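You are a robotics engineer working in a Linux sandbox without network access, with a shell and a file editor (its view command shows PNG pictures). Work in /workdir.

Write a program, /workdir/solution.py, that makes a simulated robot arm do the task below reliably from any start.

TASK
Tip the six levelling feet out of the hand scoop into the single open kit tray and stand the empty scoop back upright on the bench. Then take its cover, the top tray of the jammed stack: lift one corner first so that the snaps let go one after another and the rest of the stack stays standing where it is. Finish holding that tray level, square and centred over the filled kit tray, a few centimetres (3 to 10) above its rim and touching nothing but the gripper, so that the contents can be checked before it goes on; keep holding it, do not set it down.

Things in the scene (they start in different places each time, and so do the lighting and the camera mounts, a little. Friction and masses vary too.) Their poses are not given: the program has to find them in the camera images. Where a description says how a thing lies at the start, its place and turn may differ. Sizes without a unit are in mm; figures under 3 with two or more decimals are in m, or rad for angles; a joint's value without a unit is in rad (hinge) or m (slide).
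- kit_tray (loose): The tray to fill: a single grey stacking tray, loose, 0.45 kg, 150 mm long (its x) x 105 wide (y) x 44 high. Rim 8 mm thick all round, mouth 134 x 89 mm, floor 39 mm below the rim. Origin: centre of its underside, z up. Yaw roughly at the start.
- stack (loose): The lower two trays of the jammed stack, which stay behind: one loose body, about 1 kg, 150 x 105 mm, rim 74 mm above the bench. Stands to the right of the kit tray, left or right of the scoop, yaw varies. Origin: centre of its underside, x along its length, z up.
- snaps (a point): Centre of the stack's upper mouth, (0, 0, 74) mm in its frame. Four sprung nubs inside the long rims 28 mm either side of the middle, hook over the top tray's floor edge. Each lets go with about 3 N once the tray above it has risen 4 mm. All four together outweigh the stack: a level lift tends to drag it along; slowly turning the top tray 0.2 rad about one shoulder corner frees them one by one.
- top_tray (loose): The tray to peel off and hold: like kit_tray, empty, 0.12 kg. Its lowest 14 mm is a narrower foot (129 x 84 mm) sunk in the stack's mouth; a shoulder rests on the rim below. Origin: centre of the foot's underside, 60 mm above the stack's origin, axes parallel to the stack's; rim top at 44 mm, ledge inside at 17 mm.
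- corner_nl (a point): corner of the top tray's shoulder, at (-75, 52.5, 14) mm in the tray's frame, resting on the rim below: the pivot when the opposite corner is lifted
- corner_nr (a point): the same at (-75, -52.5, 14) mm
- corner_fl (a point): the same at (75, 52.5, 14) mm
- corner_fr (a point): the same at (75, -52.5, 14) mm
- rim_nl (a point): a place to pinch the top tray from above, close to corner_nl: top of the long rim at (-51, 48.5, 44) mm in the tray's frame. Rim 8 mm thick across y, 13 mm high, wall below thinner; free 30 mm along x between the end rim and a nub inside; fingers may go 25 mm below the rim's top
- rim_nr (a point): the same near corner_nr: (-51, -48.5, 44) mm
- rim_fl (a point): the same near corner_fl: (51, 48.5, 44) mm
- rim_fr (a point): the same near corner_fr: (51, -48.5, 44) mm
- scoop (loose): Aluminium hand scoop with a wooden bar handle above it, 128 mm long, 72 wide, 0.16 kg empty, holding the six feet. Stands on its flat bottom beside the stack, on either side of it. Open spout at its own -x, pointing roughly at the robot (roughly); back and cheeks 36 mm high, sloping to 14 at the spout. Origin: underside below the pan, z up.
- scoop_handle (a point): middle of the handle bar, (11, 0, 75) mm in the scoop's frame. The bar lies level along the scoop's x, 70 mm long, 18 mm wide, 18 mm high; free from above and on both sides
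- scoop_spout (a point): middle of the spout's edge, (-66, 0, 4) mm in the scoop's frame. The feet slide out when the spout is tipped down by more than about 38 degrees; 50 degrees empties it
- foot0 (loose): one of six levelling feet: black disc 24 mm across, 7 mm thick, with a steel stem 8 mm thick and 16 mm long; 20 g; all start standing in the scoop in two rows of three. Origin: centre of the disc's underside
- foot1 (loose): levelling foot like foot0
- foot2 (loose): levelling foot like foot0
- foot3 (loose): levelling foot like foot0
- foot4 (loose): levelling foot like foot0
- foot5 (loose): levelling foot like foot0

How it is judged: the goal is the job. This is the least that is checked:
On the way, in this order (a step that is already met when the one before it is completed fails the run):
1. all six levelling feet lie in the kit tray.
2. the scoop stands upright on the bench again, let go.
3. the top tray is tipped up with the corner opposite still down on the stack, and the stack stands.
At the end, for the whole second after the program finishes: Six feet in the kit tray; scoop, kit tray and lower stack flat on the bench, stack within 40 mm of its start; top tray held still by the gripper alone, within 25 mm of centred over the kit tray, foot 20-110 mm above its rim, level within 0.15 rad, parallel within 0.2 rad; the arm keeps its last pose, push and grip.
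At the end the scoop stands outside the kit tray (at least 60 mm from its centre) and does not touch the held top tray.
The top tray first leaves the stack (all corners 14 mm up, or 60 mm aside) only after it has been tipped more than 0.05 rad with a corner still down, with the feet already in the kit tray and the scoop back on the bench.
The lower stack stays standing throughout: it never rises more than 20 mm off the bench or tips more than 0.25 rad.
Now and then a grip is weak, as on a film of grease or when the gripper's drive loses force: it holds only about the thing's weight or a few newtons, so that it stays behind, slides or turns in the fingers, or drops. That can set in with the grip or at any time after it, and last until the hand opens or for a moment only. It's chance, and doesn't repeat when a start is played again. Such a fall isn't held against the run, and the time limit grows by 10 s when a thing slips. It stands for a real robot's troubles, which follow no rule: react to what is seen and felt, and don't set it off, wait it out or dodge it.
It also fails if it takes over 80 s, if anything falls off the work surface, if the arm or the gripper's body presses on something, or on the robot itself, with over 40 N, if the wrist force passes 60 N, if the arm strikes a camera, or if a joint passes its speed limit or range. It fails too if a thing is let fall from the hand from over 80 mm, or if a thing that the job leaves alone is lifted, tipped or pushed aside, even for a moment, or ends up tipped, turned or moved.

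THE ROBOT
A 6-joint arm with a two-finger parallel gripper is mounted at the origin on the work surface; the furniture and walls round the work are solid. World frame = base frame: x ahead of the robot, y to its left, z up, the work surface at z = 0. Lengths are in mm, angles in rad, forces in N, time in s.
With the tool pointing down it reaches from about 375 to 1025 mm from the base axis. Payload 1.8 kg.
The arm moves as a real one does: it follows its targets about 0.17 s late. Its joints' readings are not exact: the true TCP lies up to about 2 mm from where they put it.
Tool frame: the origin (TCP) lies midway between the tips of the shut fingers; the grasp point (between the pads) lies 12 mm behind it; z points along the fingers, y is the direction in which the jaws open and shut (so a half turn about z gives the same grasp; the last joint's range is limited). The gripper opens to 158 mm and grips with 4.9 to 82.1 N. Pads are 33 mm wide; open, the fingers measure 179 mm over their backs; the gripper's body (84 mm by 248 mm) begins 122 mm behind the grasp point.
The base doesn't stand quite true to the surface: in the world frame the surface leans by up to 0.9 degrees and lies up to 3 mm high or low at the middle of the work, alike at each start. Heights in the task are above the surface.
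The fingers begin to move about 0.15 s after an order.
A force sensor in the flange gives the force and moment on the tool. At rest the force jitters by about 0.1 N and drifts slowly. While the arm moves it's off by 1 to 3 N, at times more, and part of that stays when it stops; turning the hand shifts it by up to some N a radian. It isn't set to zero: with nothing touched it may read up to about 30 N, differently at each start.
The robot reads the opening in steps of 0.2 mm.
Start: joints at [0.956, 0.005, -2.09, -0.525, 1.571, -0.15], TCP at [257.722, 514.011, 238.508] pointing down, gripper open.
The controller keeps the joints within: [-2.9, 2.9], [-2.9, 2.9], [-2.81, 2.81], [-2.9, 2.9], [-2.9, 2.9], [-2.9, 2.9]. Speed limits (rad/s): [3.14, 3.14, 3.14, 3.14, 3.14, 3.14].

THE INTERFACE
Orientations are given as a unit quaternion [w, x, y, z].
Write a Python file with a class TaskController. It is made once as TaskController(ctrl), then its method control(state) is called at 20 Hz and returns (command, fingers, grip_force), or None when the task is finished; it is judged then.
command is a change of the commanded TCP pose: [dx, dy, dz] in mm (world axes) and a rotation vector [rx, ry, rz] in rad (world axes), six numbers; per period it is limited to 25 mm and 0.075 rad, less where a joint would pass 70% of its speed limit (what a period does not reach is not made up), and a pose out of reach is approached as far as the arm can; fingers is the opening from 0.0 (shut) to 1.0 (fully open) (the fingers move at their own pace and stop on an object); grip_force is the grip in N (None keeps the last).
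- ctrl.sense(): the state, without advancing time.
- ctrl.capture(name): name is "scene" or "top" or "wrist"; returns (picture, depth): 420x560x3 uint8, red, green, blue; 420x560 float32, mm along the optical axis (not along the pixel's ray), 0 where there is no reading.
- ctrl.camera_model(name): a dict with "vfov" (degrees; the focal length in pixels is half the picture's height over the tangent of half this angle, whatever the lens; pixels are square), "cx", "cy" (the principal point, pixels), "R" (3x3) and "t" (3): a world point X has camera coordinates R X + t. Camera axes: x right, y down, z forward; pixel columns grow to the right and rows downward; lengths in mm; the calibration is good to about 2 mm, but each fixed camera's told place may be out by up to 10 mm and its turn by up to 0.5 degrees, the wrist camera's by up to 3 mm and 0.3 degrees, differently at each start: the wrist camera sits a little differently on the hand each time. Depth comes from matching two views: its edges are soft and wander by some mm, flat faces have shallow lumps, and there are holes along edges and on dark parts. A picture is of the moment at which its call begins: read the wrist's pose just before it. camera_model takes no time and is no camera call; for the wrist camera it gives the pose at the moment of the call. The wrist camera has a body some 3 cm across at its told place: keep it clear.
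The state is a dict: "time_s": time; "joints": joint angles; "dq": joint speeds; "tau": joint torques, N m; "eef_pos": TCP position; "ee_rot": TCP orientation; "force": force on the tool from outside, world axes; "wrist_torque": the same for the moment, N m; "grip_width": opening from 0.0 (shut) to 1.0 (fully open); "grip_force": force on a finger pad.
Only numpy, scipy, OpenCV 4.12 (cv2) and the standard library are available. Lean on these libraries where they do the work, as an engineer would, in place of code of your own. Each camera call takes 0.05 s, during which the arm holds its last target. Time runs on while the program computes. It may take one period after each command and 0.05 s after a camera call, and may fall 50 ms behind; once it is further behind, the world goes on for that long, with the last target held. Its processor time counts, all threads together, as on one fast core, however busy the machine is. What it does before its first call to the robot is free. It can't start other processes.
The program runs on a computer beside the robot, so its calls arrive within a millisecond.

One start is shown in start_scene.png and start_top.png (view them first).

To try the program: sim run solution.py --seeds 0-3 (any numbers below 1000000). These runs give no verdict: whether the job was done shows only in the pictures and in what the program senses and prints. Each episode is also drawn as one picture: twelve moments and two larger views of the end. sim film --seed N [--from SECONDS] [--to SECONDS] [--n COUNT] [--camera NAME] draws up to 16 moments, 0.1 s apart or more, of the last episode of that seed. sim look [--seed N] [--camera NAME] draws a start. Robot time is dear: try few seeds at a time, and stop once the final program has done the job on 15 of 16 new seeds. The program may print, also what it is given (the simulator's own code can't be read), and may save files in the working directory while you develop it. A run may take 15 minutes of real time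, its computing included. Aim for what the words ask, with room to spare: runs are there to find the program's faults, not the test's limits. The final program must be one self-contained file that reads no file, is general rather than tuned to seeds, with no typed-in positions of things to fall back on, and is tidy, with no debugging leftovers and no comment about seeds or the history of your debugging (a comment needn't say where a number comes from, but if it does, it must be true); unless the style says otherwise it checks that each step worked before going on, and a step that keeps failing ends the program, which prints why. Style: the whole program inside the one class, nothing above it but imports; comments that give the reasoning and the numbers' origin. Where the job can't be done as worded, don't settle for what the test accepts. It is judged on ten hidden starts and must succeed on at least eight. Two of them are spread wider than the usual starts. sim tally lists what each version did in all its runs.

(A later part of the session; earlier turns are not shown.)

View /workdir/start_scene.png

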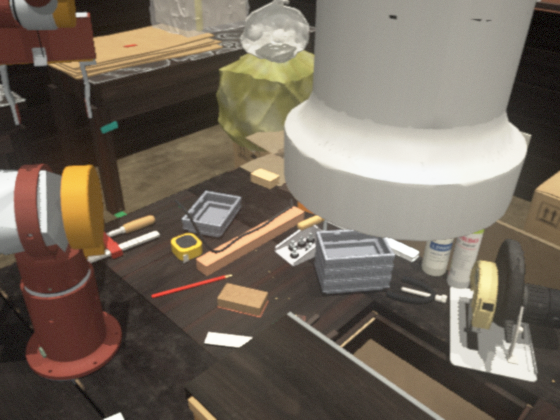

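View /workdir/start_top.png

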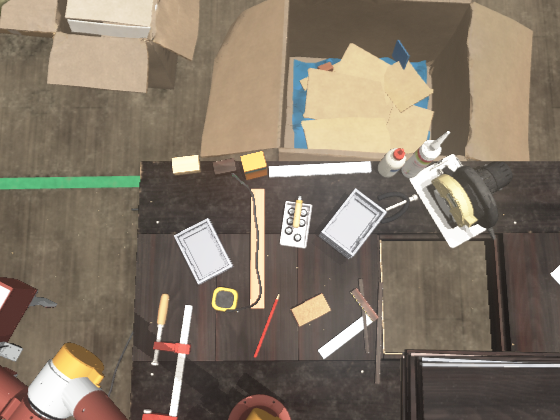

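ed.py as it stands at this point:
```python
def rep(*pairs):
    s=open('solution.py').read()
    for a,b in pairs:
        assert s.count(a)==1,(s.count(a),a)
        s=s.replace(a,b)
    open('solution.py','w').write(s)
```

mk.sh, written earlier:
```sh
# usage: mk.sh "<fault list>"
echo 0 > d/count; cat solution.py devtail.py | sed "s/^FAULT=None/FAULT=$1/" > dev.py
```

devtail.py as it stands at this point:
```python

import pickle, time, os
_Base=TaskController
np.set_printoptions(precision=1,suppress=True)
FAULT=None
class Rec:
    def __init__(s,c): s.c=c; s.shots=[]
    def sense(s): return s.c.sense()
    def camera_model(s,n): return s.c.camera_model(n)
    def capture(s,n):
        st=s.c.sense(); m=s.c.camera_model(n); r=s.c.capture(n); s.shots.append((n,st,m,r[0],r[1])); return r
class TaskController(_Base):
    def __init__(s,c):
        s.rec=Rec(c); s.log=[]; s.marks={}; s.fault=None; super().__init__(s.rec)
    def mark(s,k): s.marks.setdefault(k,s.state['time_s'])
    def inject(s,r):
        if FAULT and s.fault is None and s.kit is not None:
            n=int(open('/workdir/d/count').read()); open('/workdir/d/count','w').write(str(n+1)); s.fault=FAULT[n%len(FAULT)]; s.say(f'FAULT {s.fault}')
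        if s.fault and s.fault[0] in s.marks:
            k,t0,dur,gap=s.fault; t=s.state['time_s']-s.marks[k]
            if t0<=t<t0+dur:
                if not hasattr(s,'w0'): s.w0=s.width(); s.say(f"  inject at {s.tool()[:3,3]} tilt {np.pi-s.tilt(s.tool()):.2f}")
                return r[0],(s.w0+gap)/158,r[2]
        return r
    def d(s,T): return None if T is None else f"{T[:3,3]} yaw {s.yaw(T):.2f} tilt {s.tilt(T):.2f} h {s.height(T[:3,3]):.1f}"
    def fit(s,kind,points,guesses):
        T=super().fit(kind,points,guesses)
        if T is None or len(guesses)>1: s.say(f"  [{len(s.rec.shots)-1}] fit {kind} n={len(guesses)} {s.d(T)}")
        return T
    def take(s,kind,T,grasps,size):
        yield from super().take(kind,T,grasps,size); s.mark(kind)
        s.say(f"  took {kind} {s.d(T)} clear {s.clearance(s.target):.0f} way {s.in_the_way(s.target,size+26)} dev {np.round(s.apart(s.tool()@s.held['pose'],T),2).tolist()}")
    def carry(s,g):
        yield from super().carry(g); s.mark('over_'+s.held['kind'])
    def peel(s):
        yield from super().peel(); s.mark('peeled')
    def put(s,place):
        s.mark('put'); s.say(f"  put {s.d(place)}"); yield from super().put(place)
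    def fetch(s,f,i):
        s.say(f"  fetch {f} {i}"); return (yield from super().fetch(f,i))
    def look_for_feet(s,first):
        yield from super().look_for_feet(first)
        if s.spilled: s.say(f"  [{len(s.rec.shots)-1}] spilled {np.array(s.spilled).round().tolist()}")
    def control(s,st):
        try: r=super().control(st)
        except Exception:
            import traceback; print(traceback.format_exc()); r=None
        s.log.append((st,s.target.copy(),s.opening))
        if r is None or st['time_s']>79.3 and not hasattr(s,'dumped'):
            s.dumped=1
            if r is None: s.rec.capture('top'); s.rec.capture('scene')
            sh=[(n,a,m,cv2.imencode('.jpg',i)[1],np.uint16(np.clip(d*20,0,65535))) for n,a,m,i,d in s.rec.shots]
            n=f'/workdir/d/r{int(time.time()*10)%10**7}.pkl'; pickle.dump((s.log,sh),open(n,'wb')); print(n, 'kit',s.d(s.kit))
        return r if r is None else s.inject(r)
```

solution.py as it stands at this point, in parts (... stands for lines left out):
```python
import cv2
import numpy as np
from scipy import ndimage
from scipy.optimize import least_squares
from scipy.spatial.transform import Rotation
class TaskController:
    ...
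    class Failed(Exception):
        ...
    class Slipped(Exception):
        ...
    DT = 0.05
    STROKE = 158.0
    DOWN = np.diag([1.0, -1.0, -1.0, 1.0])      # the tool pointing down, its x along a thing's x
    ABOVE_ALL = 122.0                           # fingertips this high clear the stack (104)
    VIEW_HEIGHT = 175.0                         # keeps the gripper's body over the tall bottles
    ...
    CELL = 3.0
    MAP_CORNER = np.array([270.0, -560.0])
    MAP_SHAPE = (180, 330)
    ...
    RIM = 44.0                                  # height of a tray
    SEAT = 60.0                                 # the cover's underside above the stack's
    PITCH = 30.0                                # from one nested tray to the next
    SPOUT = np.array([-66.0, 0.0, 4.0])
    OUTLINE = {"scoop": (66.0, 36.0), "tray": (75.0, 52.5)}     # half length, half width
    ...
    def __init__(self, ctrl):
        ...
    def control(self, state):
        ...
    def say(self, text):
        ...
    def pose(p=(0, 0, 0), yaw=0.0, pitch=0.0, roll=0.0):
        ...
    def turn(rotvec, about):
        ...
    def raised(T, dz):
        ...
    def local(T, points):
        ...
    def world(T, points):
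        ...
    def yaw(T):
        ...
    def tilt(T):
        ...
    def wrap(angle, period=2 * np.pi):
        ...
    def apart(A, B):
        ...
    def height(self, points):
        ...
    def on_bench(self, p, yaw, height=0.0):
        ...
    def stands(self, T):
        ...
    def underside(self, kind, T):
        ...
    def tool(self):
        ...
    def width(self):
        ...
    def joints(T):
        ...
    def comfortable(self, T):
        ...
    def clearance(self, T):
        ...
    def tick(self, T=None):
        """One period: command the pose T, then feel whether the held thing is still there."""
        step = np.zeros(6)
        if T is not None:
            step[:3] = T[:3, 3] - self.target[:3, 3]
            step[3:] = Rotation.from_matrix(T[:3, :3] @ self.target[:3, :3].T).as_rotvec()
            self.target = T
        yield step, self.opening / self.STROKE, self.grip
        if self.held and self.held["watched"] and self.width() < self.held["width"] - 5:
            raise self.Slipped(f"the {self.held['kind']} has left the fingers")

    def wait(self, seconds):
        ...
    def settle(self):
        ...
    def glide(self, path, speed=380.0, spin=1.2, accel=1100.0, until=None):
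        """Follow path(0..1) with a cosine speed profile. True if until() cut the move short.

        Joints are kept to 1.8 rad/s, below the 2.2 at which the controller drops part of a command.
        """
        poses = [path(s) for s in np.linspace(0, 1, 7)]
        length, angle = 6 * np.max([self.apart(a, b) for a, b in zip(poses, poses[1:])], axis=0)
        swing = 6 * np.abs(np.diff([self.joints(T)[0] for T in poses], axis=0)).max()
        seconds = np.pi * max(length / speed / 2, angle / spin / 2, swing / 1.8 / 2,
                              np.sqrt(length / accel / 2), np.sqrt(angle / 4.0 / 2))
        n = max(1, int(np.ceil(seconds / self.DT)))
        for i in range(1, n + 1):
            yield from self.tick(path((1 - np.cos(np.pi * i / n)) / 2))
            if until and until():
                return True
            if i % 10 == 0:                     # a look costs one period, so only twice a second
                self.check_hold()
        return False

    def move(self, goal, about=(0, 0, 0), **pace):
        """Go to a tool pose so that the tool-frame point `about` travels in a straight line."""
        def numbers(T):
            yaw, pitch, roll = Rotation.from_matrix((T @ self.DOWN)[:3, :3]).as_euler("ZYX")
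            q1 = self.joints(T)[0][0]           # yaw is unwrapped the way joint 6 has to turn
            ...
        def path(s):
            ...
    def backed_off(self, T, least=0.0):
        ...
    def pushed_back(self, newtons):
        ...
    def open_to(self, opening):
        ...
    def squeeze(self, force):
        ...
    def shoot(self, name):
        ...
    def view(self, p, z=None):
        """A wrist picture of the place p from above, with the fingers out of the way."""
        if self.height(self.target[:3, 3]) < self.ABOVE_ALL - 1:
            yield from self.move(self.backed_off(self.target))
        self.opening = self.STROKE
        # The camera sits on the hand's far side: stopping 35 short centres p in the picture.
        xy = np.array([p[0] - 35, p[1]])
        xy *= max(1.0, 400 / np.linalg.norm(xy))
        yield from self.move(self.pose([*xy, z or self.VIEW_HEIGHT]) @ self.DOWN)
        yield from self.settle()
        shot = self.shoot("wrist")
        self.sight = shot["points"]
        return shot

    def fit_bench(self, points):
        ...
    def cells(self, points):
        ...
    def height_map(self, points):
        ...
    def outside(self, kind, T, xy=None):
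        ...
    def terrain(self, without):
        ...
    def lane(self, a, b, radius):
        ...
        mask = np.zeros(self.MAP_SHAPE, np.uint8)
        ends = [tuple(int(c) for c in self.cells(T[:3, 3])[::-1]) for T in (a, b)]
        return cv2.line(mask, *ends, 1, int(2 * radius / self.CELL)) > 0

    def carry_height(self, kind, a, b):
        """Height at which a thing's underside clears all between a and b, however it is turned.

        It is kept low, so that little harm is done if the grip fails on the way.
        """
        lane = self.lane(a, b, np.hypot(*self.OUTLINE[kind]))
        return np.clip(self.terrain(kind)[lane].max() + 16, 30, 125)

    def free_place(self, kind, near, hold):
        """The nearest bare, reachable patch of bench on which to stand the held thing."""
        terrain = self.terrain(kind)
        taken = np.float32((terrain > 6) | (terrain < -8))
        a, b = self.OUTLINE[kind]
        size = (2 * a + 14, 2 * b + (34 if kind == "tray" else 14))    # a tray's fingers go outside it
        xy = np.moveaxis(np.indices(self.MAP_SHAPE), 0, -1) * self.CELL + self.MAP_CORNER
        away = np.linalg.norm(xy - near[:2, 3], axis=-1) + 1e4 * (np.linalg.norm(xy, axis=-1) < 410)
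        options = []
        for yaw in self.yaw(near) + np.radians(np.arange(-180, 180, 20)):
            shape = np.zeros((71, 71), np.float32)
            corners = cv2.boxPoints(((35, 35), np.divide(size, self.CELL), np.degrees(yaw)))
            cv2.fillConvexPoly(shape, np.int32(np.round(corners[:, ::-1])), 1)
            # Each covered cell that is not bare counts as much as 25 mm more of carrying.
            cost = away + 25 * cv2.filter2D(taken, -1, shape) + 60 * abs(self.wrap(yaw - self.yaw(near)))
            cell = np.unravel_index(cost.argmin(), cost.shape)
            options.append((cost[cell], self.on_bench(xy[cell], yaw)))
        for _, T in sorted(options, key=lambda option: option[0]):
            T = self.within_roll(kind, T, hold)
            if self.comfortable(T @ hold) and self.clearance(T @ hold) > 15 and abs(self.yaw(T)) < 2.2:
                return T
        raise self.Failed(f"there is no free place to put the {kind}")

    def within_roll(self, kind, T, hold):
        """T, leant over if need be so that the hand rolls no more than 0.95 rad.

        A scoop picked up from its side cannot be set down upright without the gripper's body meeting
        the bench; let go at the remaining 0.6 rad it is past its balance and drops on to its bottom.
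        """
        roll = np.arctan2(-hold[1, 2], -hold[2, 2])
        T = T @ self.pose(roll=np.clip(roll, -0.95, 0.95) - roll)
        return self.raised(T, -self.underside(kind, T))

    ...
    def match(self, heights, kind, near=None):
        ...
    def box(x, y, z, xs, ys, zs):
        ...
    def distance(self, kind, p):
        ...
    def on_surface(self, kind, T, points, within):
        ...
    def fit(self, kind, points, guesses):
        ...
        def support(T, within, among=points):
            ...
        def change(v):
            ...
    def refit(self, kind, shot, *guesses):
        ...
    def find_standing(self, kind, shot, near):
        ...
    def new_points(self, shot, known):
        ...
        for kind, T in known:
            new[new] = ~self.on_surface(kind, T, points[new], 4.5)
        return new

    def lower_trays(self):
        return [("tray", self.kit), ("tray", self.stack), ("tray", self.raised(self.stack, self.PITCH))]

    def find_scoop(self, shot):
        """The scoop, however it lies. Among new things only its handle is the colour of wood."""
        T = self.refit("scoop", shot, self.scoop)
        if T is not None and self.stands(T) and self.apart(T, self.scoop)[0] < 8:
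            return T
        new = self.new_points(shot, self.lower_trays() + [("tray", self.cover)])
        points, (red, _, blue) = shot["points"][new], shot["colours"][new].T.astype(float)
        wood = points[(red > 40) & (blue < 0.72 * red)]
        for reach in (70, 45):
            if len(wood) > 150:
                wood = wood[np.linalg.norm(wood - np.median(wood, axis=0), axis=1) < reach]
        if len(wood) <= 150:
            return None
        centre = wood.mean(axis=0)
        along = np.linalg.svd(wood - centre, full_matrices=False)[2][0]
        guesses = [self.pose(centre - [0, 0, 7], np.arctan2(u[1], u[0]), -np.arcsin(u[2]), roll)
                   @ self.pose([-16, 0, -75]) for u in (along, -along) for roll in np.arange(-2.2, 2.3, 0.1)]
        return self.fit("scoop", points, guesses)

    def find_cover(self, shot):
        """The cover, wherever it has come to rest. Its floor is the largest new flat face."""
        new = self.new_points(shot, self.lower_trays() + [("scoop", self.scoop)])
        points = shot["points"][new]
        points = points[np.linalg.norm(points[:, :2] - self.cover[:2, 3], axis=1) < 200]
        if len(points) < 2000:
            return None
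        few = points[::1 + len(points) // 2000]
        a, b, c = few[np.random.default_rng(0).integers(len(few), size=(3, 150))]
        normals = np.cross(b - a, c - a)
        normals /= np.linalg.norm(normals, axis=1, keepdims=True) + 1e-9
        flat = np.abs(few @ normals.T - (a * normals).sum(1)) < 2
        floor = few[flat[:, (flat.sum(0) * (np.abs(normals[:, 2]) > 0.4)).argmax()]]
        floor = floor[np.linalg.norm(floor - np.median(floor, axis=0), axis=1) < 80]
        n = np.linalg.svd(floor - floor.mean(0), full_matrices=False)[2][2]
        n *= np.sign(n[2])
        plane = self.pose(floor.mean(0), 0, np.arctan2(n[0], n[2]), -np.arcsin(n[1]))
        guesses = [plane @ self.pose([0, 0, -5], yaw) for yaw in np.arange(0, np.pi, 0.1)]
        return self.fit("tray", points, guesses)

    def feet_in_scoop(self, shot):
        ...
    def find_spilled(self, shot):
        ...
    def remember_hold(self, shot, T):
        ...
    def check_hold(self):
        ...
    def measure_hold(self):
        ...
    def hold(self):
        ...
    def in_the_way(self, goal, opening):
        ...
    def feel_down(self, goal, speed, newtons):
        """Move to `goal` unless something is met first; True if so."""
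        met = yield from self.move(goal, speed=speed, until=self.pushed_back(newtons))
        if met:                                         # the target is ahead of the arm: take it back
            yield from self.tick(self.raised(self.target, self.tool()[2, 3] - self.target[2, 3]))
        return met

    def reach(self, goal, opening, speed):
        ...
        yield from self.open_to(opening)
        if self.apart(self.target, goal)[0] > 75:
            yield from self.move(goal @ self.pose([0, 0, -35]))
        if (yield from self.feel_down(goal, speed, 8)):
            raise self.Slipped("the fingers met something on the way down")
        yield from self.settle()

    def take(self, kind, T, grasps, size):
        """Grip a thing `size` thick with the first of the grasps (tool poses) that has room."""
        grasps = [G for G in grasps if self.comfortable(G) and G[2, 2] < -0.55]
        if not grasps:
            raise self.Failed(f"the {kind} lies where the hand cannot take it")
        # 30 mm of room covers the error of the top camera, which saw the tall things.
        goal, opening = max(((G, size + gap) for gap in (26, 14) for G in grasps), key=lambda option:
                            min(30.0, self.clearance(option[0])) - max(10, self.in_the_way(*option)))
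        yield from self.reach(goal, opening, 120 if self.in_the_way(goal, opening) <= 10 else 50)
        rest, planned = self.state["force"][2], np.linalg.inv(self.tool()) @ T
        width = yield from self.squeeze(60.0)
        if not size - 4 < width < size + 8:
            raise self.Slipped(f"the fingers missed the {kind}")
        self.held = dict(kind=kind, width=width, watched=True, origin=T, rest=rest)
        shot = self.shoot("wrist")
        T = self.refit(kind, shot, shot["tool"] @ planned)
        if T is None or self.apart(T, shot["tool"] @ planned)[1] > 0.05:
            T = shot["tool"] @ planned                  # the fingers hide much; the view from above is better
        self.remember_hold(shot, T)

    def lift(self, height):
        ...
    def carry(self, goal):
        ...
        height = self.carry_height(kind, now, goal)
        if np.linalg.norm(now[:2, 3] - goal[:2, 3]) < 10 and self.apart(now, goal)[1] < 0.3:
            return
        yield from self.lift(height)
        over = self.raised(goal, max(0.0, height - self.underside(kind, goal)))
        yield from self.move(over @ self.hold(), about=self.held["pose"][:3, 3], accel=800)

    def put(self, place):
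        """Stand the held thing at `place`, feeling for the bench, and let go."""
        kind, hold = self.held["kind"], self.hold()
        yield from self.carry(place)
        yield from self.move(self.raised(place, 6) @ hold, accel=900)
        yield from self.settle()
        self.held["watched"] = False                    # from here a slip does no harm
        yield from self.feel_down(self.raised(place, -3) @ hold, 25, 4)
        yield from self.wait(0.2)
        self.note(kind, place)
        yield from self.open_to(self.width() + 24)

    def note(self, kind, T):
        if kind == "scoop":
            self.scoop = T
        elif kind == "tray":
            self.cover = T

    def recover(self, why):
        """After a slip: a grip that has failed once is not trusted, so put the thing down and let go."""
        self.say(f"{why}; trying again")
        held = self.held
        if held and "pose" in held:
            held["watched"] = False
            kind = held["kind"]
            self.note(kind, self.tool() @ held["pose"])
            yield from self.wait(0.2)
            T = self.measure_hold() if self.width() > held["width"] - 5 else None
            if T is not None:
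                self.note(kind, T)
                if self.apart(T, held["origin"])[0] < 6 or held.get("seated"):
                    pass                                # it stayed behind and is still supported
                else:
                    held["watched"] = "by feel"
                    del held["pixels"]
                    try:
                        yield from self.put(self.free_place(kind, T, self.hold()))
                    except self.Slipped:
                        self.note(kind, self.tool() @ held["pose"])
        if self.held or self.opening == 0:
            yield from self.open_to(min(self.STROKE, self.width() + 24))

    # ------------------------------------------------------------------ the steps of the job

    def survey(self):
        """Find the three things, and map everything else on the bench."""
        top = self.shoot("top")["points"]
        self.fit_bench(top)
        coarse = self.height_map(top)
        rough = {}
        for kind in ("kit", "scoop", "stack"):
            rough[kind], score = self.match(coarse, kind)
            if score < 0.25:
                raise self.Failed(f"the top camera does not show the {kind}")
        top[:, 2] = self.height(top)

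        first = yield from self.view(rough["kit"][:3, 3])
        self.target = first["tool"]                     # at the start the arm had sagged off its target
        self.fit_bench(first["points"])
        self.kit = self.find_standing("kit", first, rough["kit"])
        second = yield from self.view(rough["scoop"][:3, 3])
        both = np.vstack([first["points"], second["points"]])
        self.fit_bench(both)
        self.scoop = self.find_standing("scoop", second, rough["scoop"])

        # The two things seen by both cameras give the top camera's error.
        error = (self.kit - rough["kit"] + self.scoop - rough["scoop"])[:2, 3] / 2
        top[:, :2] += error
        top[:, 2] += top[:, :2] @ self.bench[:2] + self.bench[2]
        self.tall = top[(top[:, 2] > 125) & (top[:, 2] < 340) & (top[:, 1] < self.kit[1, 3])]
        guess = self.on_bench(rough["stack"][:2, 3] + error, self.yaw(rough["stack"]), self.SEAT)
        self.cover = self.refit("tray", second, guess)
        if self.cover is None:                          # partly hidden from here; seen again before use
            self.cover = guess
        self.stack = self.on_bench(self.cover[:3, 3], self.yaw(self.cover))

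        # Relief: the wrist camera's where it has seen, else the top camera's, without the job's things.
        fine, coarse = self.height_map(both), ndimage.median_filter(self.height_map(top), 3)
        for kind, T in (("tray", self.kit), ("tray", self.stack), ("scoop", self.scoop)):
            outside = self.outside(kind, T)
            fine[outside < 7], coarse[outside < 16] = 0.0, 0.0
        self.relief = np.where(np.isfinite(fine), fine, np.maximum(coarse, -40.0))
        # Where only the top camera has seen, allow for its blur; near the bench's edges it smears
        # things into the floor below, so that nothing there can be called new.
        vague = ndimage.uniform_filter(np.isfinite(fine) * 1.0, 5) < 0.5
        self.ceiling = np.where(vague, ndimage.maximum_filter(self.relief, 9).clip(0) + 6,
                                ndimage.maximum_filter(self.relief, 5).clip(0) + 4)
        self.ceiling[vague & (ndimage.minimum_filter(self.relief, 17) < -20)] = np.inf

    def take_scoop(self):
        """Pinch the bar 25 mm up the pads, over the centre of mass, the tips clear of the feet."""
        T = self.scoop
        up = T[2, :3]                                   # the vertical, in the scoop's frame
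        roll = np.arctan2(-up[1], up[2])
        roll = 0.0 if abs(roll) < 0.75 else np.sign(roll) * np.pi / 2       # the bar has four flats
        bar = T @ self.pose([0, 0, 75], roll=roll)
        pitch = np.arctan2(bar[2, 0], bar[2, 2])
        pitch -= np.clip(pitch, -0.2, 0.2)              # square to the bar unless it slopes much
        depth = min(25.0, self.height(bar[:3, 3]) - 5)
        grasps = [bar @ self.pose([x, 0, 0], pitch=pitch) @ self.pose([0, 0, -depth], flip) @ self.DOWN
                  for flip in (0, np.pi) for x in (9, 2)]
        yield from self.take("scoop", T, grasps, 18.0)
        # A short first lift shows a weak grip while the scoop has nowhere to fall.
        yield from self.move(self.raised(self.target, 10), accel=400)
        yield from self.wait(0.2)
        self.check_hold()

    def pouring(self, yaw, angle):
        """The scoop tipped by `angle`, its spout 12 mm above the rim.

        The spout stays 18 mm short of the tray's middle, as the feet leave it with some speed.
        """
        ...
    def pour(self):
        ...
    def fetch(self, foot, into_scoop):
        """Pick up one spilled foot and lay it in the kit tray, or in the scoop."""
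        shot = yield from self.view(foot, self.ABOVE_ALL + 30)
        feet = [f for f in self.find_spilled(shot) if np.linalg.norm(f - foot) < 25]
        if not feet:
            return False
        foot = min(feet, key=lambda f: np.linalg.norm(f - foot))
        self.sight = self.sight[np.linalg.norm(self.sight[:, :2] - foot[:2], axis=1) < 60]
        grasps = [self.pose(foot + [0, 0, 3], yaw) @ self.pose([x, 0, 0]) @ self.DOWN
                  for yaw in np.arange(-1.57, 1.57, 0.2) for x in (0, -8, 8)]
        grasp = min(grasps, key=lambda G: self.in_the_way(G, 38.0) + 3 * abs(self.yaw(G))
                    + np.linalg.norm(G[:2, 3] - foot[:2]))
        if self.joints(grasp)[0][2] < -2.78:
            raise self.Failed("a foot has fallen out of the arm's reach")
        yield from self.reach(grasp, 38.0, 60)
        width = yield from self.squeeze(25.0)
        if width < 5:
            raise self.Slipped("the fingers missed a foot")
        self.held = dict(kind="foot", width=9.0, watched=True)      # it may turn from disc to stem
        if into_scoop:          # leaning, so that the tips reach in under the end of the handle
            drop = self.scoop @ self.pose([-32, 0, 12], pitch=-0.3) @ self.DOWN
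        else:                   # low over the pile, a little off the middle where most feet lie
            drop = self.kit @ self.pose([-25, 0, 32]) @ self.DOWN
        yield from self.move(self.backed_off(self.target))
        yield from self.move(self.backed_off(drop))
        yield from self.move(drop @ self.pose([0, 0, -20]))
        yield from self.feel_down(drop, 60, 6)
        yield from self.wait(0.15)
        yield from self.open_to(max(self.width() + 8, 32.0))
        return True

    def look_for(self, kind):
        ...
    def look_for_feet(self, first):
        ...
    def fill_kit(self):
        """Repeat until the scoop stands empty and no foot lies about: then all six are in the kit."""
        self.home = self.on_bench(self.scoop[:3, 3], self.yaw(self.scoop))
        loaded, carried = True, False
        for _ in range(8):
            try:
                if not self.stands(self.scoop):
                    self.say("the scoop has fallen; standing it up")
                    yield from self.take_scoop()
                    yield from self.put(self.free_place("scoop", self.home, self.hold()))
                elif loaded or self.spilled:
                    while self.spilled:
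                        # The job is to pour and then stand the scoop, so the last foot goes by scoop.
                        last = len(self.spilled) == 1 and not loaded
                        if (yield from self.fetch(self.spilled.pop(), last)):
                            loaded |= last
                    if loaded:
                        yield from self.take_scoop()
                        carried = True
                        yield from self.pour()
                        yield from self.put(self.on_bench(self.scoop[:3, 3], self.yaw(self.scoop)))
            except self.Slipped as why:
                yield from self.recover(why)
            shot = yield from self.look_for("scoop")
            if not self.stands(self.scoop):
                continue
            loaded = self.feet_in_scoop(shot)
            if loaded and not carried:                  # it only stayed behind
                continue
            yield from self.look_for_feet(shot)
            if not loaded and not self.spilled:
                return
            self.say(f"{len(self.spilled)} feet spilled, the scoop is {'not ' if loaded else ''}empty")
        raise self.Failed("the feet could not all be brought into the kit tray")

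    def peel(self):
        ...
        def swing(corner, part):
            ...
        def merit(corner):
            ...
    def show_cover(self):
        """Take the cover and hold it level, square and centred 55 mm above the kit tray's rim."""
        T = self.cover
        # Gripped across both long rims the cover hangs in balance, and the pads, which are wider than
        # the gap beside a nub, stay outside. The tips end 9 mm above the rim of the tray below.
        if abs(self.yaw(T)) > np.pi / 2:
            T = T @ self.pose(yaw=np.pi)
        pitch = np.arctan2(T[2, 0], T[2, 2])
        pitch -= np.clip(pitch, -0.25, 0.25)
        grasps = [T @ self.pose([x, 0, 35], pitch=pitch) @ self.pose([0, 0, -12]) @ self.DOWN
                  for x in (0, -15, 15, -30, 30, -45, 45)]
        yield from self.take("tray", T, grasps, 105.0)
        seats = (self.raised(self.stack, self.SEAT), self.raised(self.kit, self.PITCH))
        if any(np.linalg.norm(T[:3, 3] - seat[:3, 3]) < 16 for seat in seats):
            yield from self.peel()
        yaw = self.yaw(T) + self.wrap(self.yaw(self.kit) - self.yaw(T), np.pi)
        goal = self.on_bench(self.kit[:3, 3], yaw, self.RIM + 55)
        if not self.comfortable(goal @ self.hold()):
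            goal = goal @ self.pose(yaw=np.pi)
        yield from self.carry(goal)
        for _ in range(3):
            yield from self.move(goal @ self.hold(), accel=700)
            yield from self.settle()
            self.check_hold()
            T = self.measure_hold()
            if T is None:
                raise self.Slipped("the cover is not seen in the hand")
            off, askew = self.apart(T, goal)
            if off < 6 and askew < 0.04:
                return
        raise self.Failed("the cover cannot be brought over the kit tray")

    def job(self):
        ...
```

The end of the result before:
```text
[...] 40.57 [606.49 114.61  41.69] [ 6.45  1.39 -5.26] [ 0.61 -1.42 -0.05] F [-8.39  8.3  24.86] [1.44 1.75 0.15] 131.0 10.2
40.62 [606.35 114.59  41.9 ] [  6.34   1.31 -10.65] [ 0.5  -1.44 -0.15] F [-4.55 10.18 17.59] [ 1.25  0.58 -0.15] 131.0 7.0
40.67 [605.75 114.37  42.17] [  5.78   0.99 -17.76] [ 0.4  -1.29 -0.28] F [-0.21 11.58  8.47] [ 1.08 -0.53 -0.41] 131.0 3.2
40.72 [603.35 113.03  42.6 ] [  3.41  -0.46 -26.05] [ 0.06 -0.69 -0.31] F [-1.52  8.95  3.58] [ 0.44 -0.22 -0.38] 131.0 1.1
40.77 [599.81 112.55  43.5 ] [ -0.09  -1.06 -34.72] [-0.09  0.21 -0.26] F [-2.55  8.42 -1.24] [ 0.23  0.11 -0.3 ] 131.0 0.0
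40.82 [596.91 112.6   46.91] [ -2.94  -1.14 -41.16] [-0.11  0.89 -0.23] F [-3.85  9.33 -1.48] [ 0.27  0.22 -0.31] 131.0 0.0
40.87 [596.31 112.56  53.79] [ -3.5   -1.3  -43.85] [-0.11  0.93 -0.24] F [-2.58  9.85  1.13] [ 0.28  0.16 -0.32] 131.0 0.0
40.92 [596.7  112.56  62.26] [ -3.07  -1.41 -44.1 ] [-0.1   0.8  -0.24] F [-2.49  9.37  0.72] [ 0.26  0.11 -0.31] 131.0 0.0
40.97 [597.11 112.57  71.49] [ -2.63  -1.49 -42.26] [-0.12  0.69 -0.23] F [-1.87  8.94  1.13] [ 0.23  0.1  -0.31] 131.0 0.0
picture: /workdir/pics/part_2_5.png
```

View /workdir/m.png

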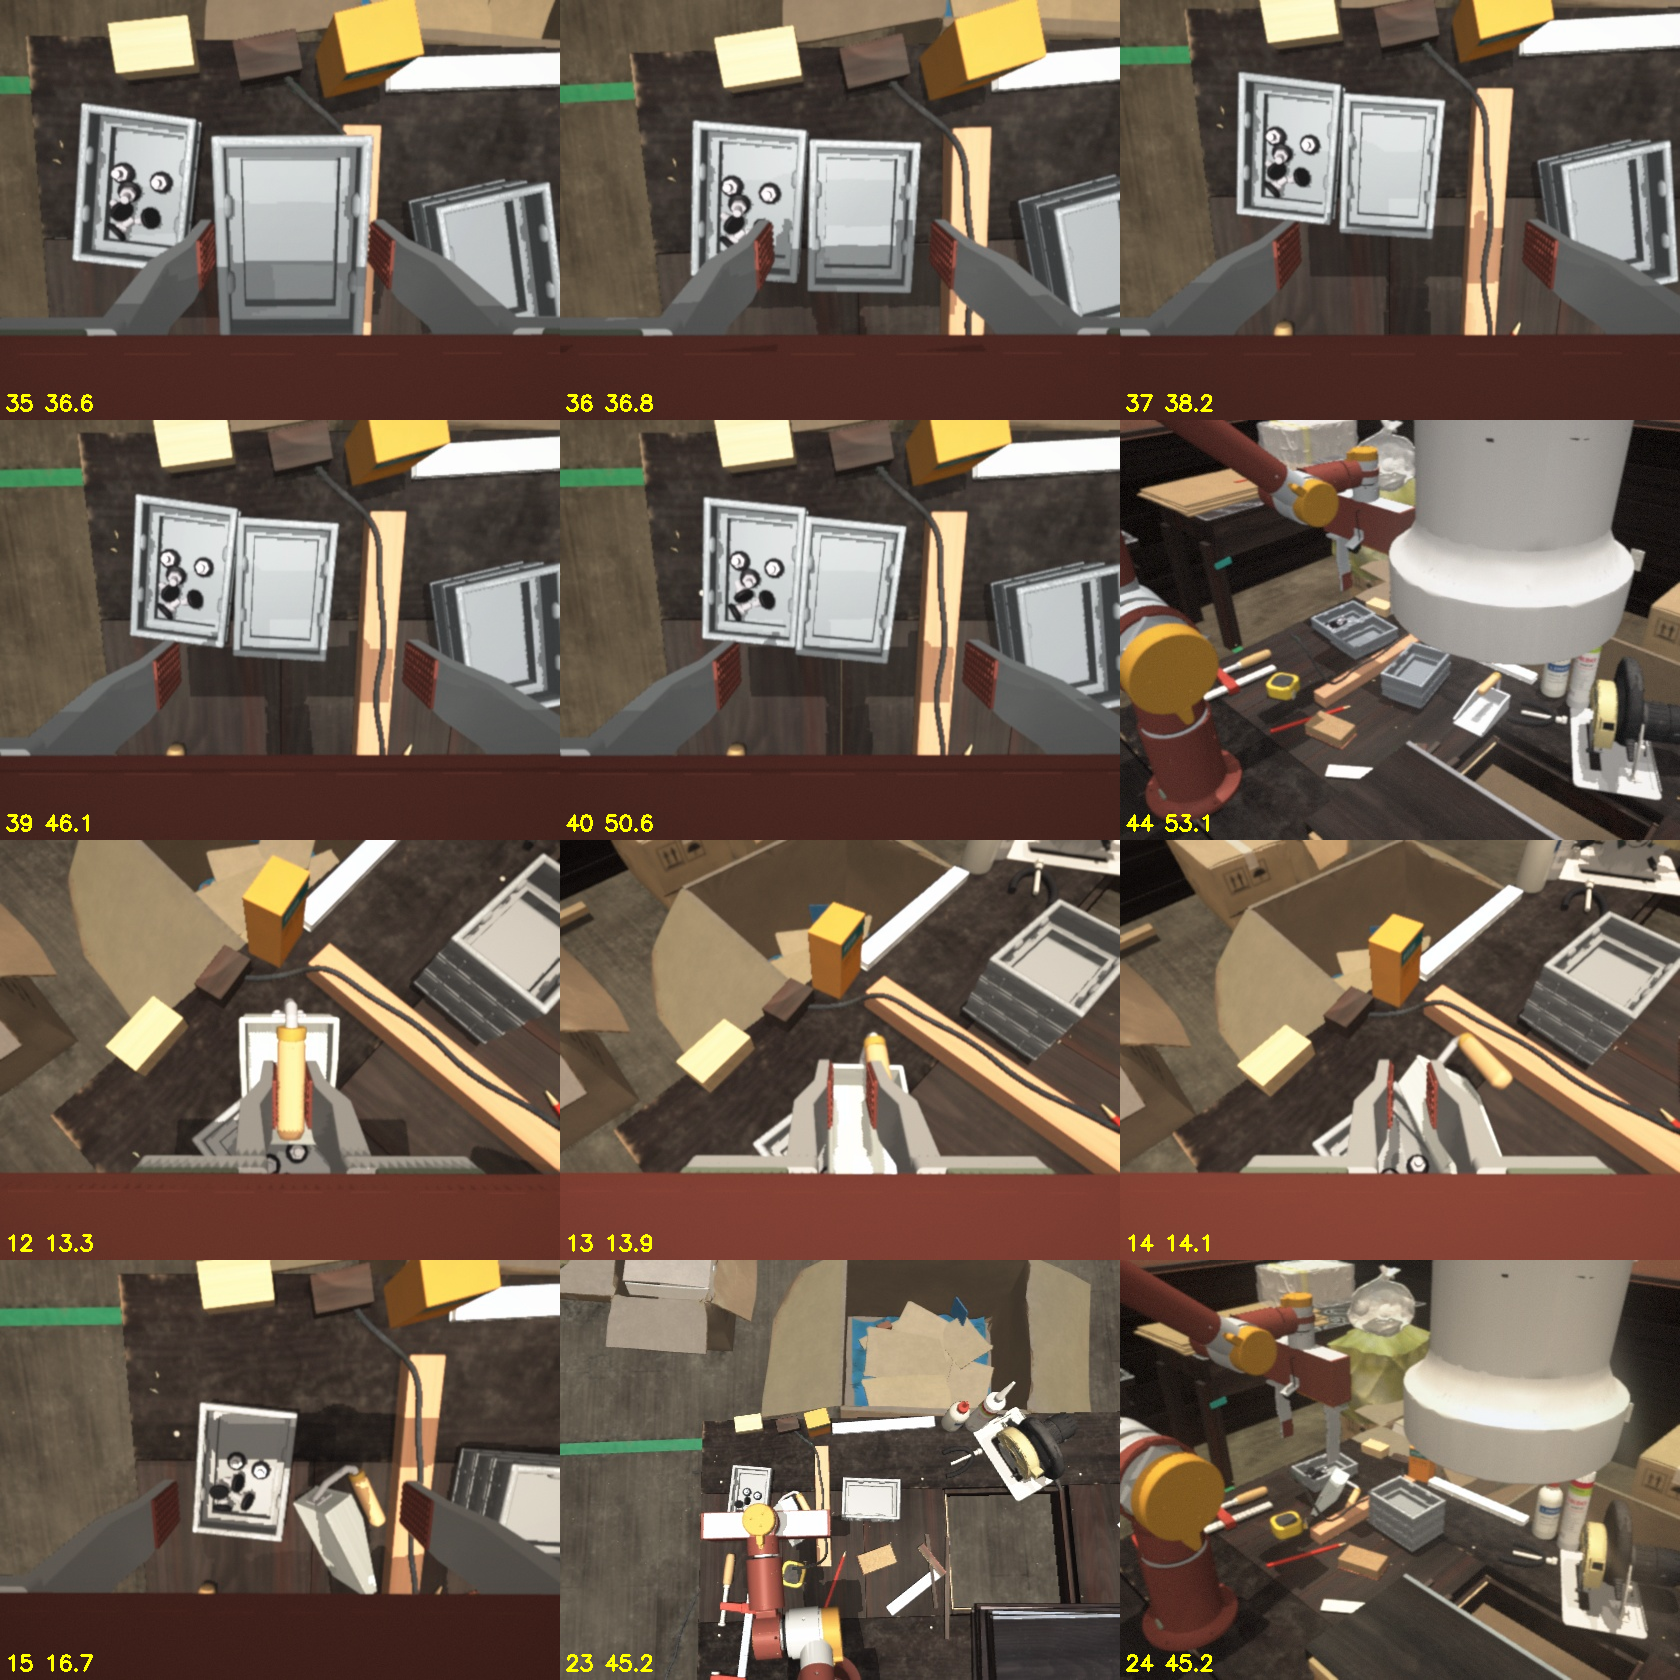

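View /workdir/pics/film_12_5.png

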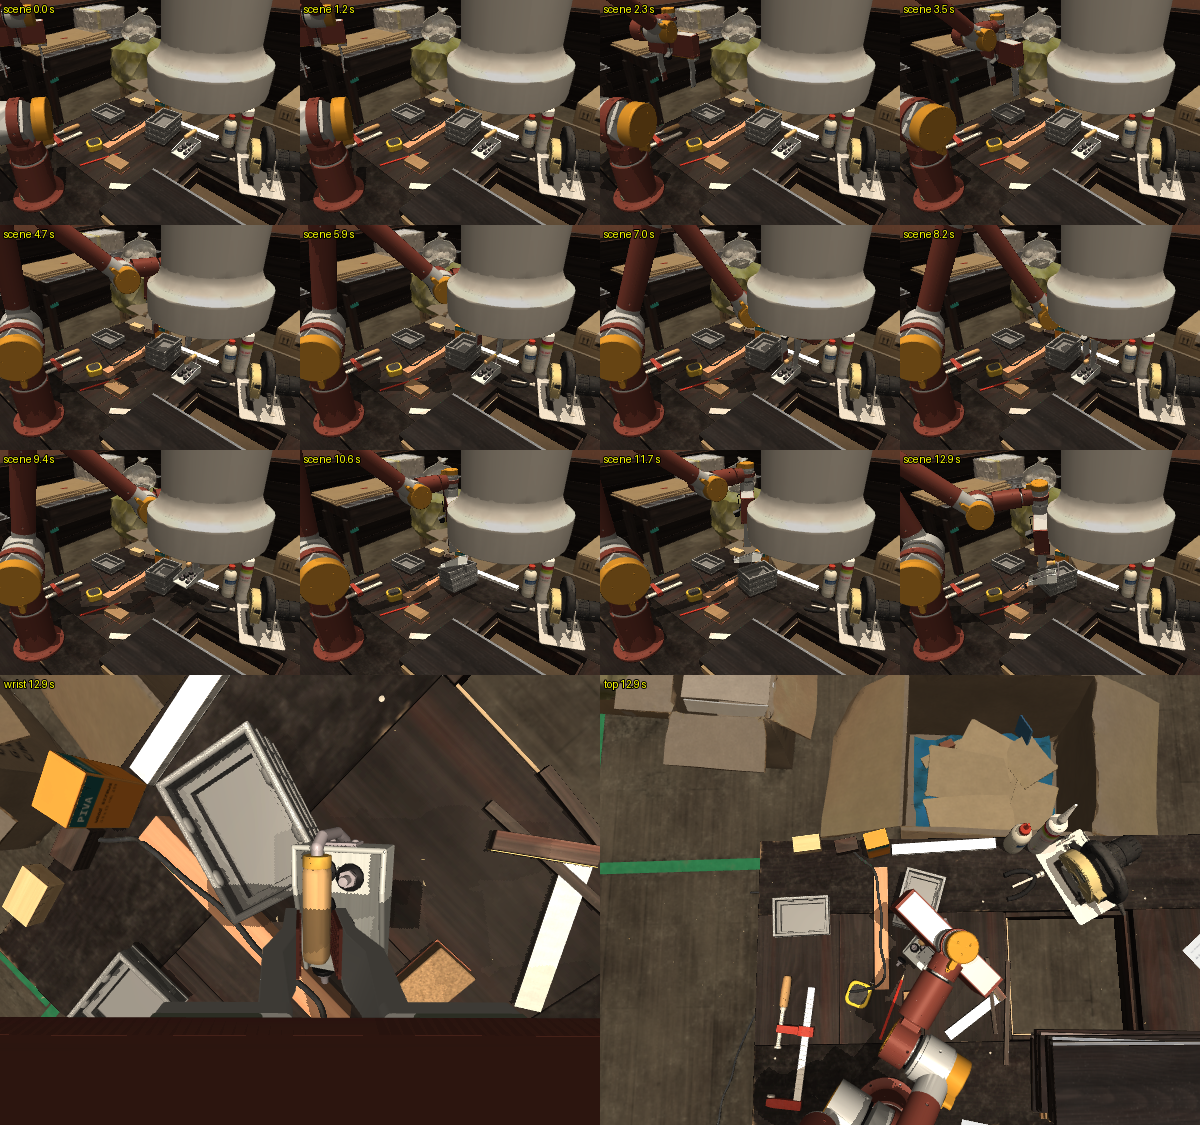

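```bash
cd /workdir; cat > e2.py <<'E'
from ed import rep
s=open('solution.py').read()
def block(a,b): return s[s.index(a):s.index(b)]
rep(
("""        if self.held and self.held["watched"] and self.width() < self.held["width"] - 5:
            raise self.Slipped(f"the {self.held['kind']} has left the fingers")
""","""        if self.held and self.held["watched"]:
            if self.width() < self.held["width"] - 5:
                raise self.Slipped(f"the {self.held['kind']} has left the fingers")
            if self.state["grip_force"] < self.held["force"] / 3:
                raise self.Slipped(f"the grip on the {self.held['kind']} has gone weak")

    def stop_falling(self):
        \"\"\"On the way down the target runs ahead of the arm: take it back up to where the arm is.\"\"\"
        z = self.tool()[2, 3]
        while z - self.target[2, 3] > 0.1:
            yield from self.tick(self.raised(self.target, min(20.0, z - self.target[2, 3])))
"""),
("""        if met:                                         # the target is ahead of the arm: take it back
            yield from self.tick(self.raised(self.target, self.tool()[2, 3] - self.target[2, 3]))
""","""        if met:
            yield from self.stop_falling()
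"""),
("""        self.sight = shot["points"]
""","""        self.sight = shot["points"]
        self.target = shot["tool"]                      # free and at rest, the arm shows its true target
"""),
("""        self.target = first["tool"]                     # at the start the arm had sagged off its target
""",""),
("""        It is kept low, so that little harm is done if the grip fails on the way.
""","""        The margin is what the thing can slide before it leaves the pads, so that a failing grip
        cannot drag it into something. More would only make a fall worse.
"""),
("""        return np.clip(self.terrain(kind)[lane].max() + 16, 30, 125)
""","""        return min(self.terrain(kind)[lane].max(), 104) + (36 if kind == "scoop" else 24)
"""),
("""        for _, T in sorted(options, key=lambda option: option[0]):
            T = self.within_roll(kind, T, hold)
            if self.comfortable(T @ hold) and self.clearance(T @ hold) > 15 and abs(self.yaw(T)) < 2.2:
                return T
""","""        body = np.mgrid[-42:43:21, -124:125:31, -214:-133:40].reshape(3, -1).T
        terrain = ndimage.maximum_filter(terrain, 11)
        for _, T in sorted(options, key=lambda option: option[0]):
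            T = self.within_roll(kind, T, hold)
            points = self.world(T @ hold, body)
            if (self.comfortable(T @ hold) and abs(self.yaw(T)) < 2.2
                    and (self.height(points) - terrain[self.cells(points)].clip(0)).min() > 12):
                return T
"""),
("no more than 0.95 rad.","no more than 1.1 rad."),
("np.clip(roll, -0.95, 0.95)","np.clip(roll, -1.1, 1.1)"),
("the bench; let go at the remaining 0.6 rad it is past its balance and drops on to its bottom.","the bench; let go at what is left of the roll, it is past its balance and drops on to its bottom."),
("""        new = self.new_points(shot, self.lower_trays() + [("scoop", self.scoop)])
        points = shot["points"][new]
""","""        self.update_kit(shot)
        new = self.new_points(shot, self.lower_trays() + [("scoop", self.scoop)])
        points = shot["points"][new]
"""),
("""        new = self.new_points(shot, self.lower_trays() + [("tray", self.cover)])
""","""        self.update_kit(shot)
        new = self.new_points(shot, self.lower_trays() + [("tray", self.cover)])
"""),
("""    def find_scoop(self, shot):""","""    def update_kit(self, shot):
        \"\"\"A falling thing may have nudged the kit tray.\"\"\"
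        T = self.refit("tray", shot, self.kit)
        if T is not None and self.stands(T) and self.apart(T, self.kit)[0] < 30:
            self.kit = T

    def find_scoop(self, shot):"""),
("""        return self.fit("tray", points, guesses)
""","""        return self.fit("tray", points, guesses + [self.cover])
"""),
(block("    def take(self","    def lift("),'''    def take(self, kind, T, grasps):
        """Grip a thing with the first grasp that has room. A grasp is (tool pose, thickness, opening)."""
        def possible(G, opening):
            tips = self.world(G, [(x, y * (opening / 2 + 10.5), 0) for x in (-16.5, 16.5) for y in (-1, 1)])
            return G[2, 2] < -0.7 and self.height(tips).min() > 1 and self.comfortable(G)

        best = None
        for G, size, opening in grasps:
            if possible(G, opening):
                # 30 mm of room covers the error of the top camera, which saw the tall things, and
                # a few points in the way are smeared edges.
                lack = max(0.0, 30 - self.clearance(G)) + max(0, self.in_the_way(G, opening) - 8)
                if best is None or lack < best[0]:
                    best = (lack, G, size, opening)
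                if lack == 0:
                    break
        if best is None:
            raise self.Failed(f"the {kind} lies where the hand cannot take it")
        lack, goal, size, opening = best
        yield from self.reach(goal, opening, 120 if lack == 0 and self.tilt(T) < 0.1 else 50)
        rest, planned = self.state["force"][2], np.linalg.inv(self.tool()) @ T
        width = yield from self.squeeze(60.0)
        if not size - 4 < width < size + 8:
            raise self.Slipped(f"the fingers missed the {kind}")
        self.held = dict(kind=kind, width=width, force=60.0, watched=True, origin=T, rest=rest, seated=False)
        shot = self.shoot("wrist")
        T = self.refit(kind, shot, shot["tool"] @ planned)
        if T is None or (self.stands(self.held["origin"]) and self.apart(T, shot["tool"] @ planned)[1] > 0.05):
            T = shot["tool"] @ planned                  # the fingers hide much; the view from above is better
        self.remember_hold(shot, T)

'''),
("""        yield from self.move(self.raised(place, 6) @ hold, accel=900)
        yield from self.settle()
        self.held["watched"] = False                    # from here a slip does no harm
        yield from self.feel_down(self.raised(place, -3) @ hold, 25, 4)
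        yield from self.wait(0.2)
""","""        self.check_hold()
        met = yield from self.feel_down(self.raised(place, 8) @ hold, speed, 8)
        yield from self.settle()
        self.held["watched"] = False                    # from here a slip does no harm
        if not met:
            yield from self.feel_down(self.raised(place, -3) @ hold, 25, 4)
            yield from self.wait(0.2)
"""),
("def put(self, place):","def put(self, place, speed=110):"),
(block("    def recover(","    # ------------------------------------------------------------------ the steps"),'''    def recover(self, why):
        """A grip that has failed once is not trusted: put down what is still held, and let go."""
        self.say(f"{why}; trying again")
        held = self.held
        if held:
            held["watched"] = False
        yield from self.stop_falling()
        for _ in range(4 if held and held["kind"] != "foot" else 0):
            kind = held["kind"]
            self.note(kind, self.tool() @ held["pose"])
            yield from self.wait(0.25)
            T = self.measure_hold() if self.width() > held["width"] - 5 else None
            if T is None:
                break                                   # it has fallen
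            self.note(kind, T)
            if held["seated"] or self.apart(T, held["origin"])[0] < 6:
                break                                   # it stayed behind and is still supported
            held.update(watched=True, force=0.0)        # it need only last as far as the bench
            try:
                yield from self.put(self.free_place(kind, T, self.hold()))
                break
            except self.Slipped:
                held["watched"] = False
                yield from self.stop_falling()
        if self.opening == 0:
            yield from self.open_to(min(self.STROKE, self.width() + 24))

'''),
(block("        T = self.scoop\n        up =","        # A short first lift"),'''        T = self.scoop
        grasps = []
        # A fallen scoop may need the hand turned about the bar, which is round, or a shallower pinch.
        for roll in sorted(np.arange(-22, 23) * 0.1, key=abs):
            bar = T @ self.pose([0, 0, 75], roll=roll)
            pitch = np.arctan2(bar[2, 0], bar[2, 2])
            pitch -= np.clip(pitch, -0.2, 0.2)          # square to the bar unless it slopes much
            if bar[2, 2] > 0.4:
                grasps += [(bar @ self.pose([x, 0, 0], pitch=pitch) @ self.pose([0, 0, -depth], flip) @ self.DOWN,
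                            18.0, opening) for depth, opening in ((25, 44), (12, 32), (4, 28))
                           for x in (9, 0) for flip in (0, np.pi)]
        yield from self.take("scoop", T, grasps)
'''),
("""dict(kind="foot", width=9.0, watched=True)      # it may turn from disc to stem""",
 """dict(kind="foot", width=9.0, force=0.0, watched=True)   # it may turn from disc to stem"""),
(block("        pitch = np.arctan2(T[2, 0], T[2, 2])","        seats = ("),'''        # If it has fallen against something, pinch the middle of a rim instead.
        places = [((x, 0, 35), 0, 105.0) for x in (0, -15, 15, -30, 30, -45, 45)]
        places += [((0, y, 37), 0, 8.0) for y in (-48.5, 48.5)]
        places += [((x, 0, 37), yaw, 8.0) for x in (-71, 71) for yaw in (-np.pi / 2, np.pi / 2)]
        grasps = []
        for p, yaw, size in places:
            rim = T @ self.pose(p, yaw)
            pitch = np.arctan2(rim[2, 0], rim[2, 2])
            rim = rim @ self.pose(pitch=pitch - np.clip(pitch, -0.25, 0.25))
            grasps.append((rim @ self.pose([0, 0, -12]) @ self.DOWN, size, size + 24))
        yield from self.take("tray", T, grasps)
'''),
("""                        yield from self.put(self.on_bench(self.scoop[:3, 3], self.yaw(self.scoop)))""",
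"""                        yield from self.put(self.on_bench(self.scoop[:3, 3], self.yaw(self.scoop)), speed=200)"""),
)
E
python3 e2.py; python3 - <<'E'
s=open('/workdir/devtail.py').read()
s=s.replace("def take(s,kind,T,grasps,size)","def take(s,kind,T,grasps)").replace("take(kind,T,grasps,size)","take(kind,T,grasps)").replace("way {s.in_the_way(s.target,size+26)}","w {s.width():.0f} tooltilt {np.pi-s.tilt(s.target):.2f}")
s=s.replace("def put(s,place):","def put(s,place,**k):").replace("put(place)","put(place,**k)")
s=s.replace("""            n=int(open('/workdir/d/count').read()); open('/workdir/d/count','w').write(str(n+1)); s.fault=FAULT[n%len(FAULT)]; s.say(f'FAULT {s.fault}')""",
"""            import fcntl
            with open('/workdir/d/count','r+') as f:
                fcntl.flock(f,fcntl.LOCK_EX); n=int(f.read()); f.seek(0); f.write(str(n+1))
            s.fault=FAULT[n%len(FAULT)]; s.say(f'FAULT {s.fault}')""")
open('/workdir/devtail.py','w').write(s)
E
sh mk.sh "[('over_scoop',1.9,.5,6)]"; sim run dev.py --seeds 8;sh mk.sh "[('peeled',1.0,.5,6)]"; sim run dev.py --seeds 6; sh mk.sh "[('scoop',2.3,.5,6)]"; sim run dev.py --seeds 5
```

```text
seed 8: ran (46.39 s, 2.49 s of it while the program computed)
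  peaks (forces smoothed over 0.04 s; joint_speed as a share of its limit): {'wrist_N': 9.14, 'joint_speed': 0.53}
  printed:
      3.7 s  FAULT ('over_scoop', 1.9, 0.5, 6)
      8.7 s    took scoop [ 521.1 -300.7    5. ] yaw 0.11 tilt 0.02 h -0.1 clear 82 w 18 tooltilt 0.02 dev [1.88, 0.02]
     14.4 s    inject at [546.5 162.4 132.2] tilt 0.54
     14.6 s  the grip on the scoop has gone weak; trying again
     14.9 s    [14] fit scoop n=63 None
     17.2 s    [15] fit scoop n=1 None
     17.2 s    [15] fit scoop n=90 [533.9 167.4  42.5] yaw -1.16 tilt 0.01 h 43.8
     17.2 s  the scoop has fallen; standing it up
     20.3 s    took scoop [533.9 167.4  42.5] yaw -1.16 tilt 0.01 h 43.8 clear 157 w 18 tooltilt 0.01 dev [1.33, 0.01]
     21.0 s    put [ 522. -299.    5.] yaw 0.11 tilt 0.01 h 0.0
     33.2 s  the feet are in the kit tray and the scoop stands on the bench
     36.8 s    took tray [ 478.7 -121.4   62.1] yaw 1.50 tilt 0.01 h 59.7 clear 165 w 105 tooltilt 0.01 dev [1.27, 0.0]
     44.7 s    [42] fit tray n=63 [507.8 203.2  96.9] yaw -0.10 tilt 0.01 h 98.7
     44.7 s  holding the cover over the kit tray
    /workdir/d/r2208184.pkl kit [508.4 204.6  -2. ] yaw -0.10 tilt 0.02 h -0.2
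seed 8 drawn, picture: /workdir/pics/film_13_8.png
1 run
seed 6: ran (42.95 s, 1.95 s of it while the program computed)
  peaks (forces smoothed over 0.04 s; joint_speed as a share of its limit): {'wrist_N': 10.1, 'joint_speed': 0.42}
  printed:
      3.2 s  FAULT ('peeled', 1.0, 0.5, 6)
      8.2 s    took scoop [ 524.8 -290.6    7. ] yaw 0.08 tilt 0.01 h -0.0 clear 92 w 18 tooltilt 0.01 dev [1.07, 0.01]
     17.7 s    put [ 524.8 -290.6    7. ] yaw 0.08 tilt 0.01 h 0.0
     29.0 s  the feet are in the kit tray and the scoop stands on the bench
     31.1 s    took tray [ 502.5 -119.9   64.2] yaw 0.22 tilt 0.01 h 59.6 clear 172 w 105 tooltilt 0.01 dev [1.98, 0.0]
     37.0 s    inject at [517.9 -34.  140.3] tilt 0.17
     37.2 s  the grip on the tray has gone weak; trying again
     37.5 s    [38] fit tray n=63 None
     39.0 s    [39] fit tray n=33 None
     40.1 s    [40] fit tray n=33 None
     41.3 s    [41] fit tray n=33 None
     41.3 s  stopped: the tray has fallen where it cannot be made out
    /workdir/d/r2209485.pkl kit [574.2 225.4   1. ] yaw -0.12 tilt 0.01 h 0.6
seed 6 drawn, picture: /workdir/pics/film_14_6.png
1 run
seed 5: ran (16.02 s, 1.18 s of it while the program computed)
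  peaks (forces smoothed over 0.04 s; joint_speed as a share of its limit): {'wrist_N': 4.34, 'joint_speed': 0.46}
  printed:
      2.9 s  FAULT ('scoop', 2.3, 0.5, 6)
      7.7 s    took scoop [ 556.6 -252.8    2.5] yaw -0.04 tilt 0.02 h 0.1 clear 81 w 17 tooltilt 0.02 dev [1.33, 0.02]
     10.1 s    inject at [ 561.8 -199.9  194.5] tilt 0.01
     10.2 s  the grip on the scoop has gone weak; trying again
     10.6 s    [8] fit scoop n=63 None
     12.4 s    [9] fit scoop n=1 None
     12.4 s    [9] fit tray n=1 None
     13.3 s    [10] fit scoop n=1 None
     14.6 s    [11] fit scoop n=1 None
     14.6 s    [11] fit tray n=1 None
     14.6 s  stopped: the scoop has fallen where it cannot be made out
    /workdir/d/r2209963.pkl kit [511.7 219.6  -4.3] yaw -1.54 tilt 0.02 h -0.2
seed 5 drawn, picture: /workdir/pics/film_15_5.png
1 run
```

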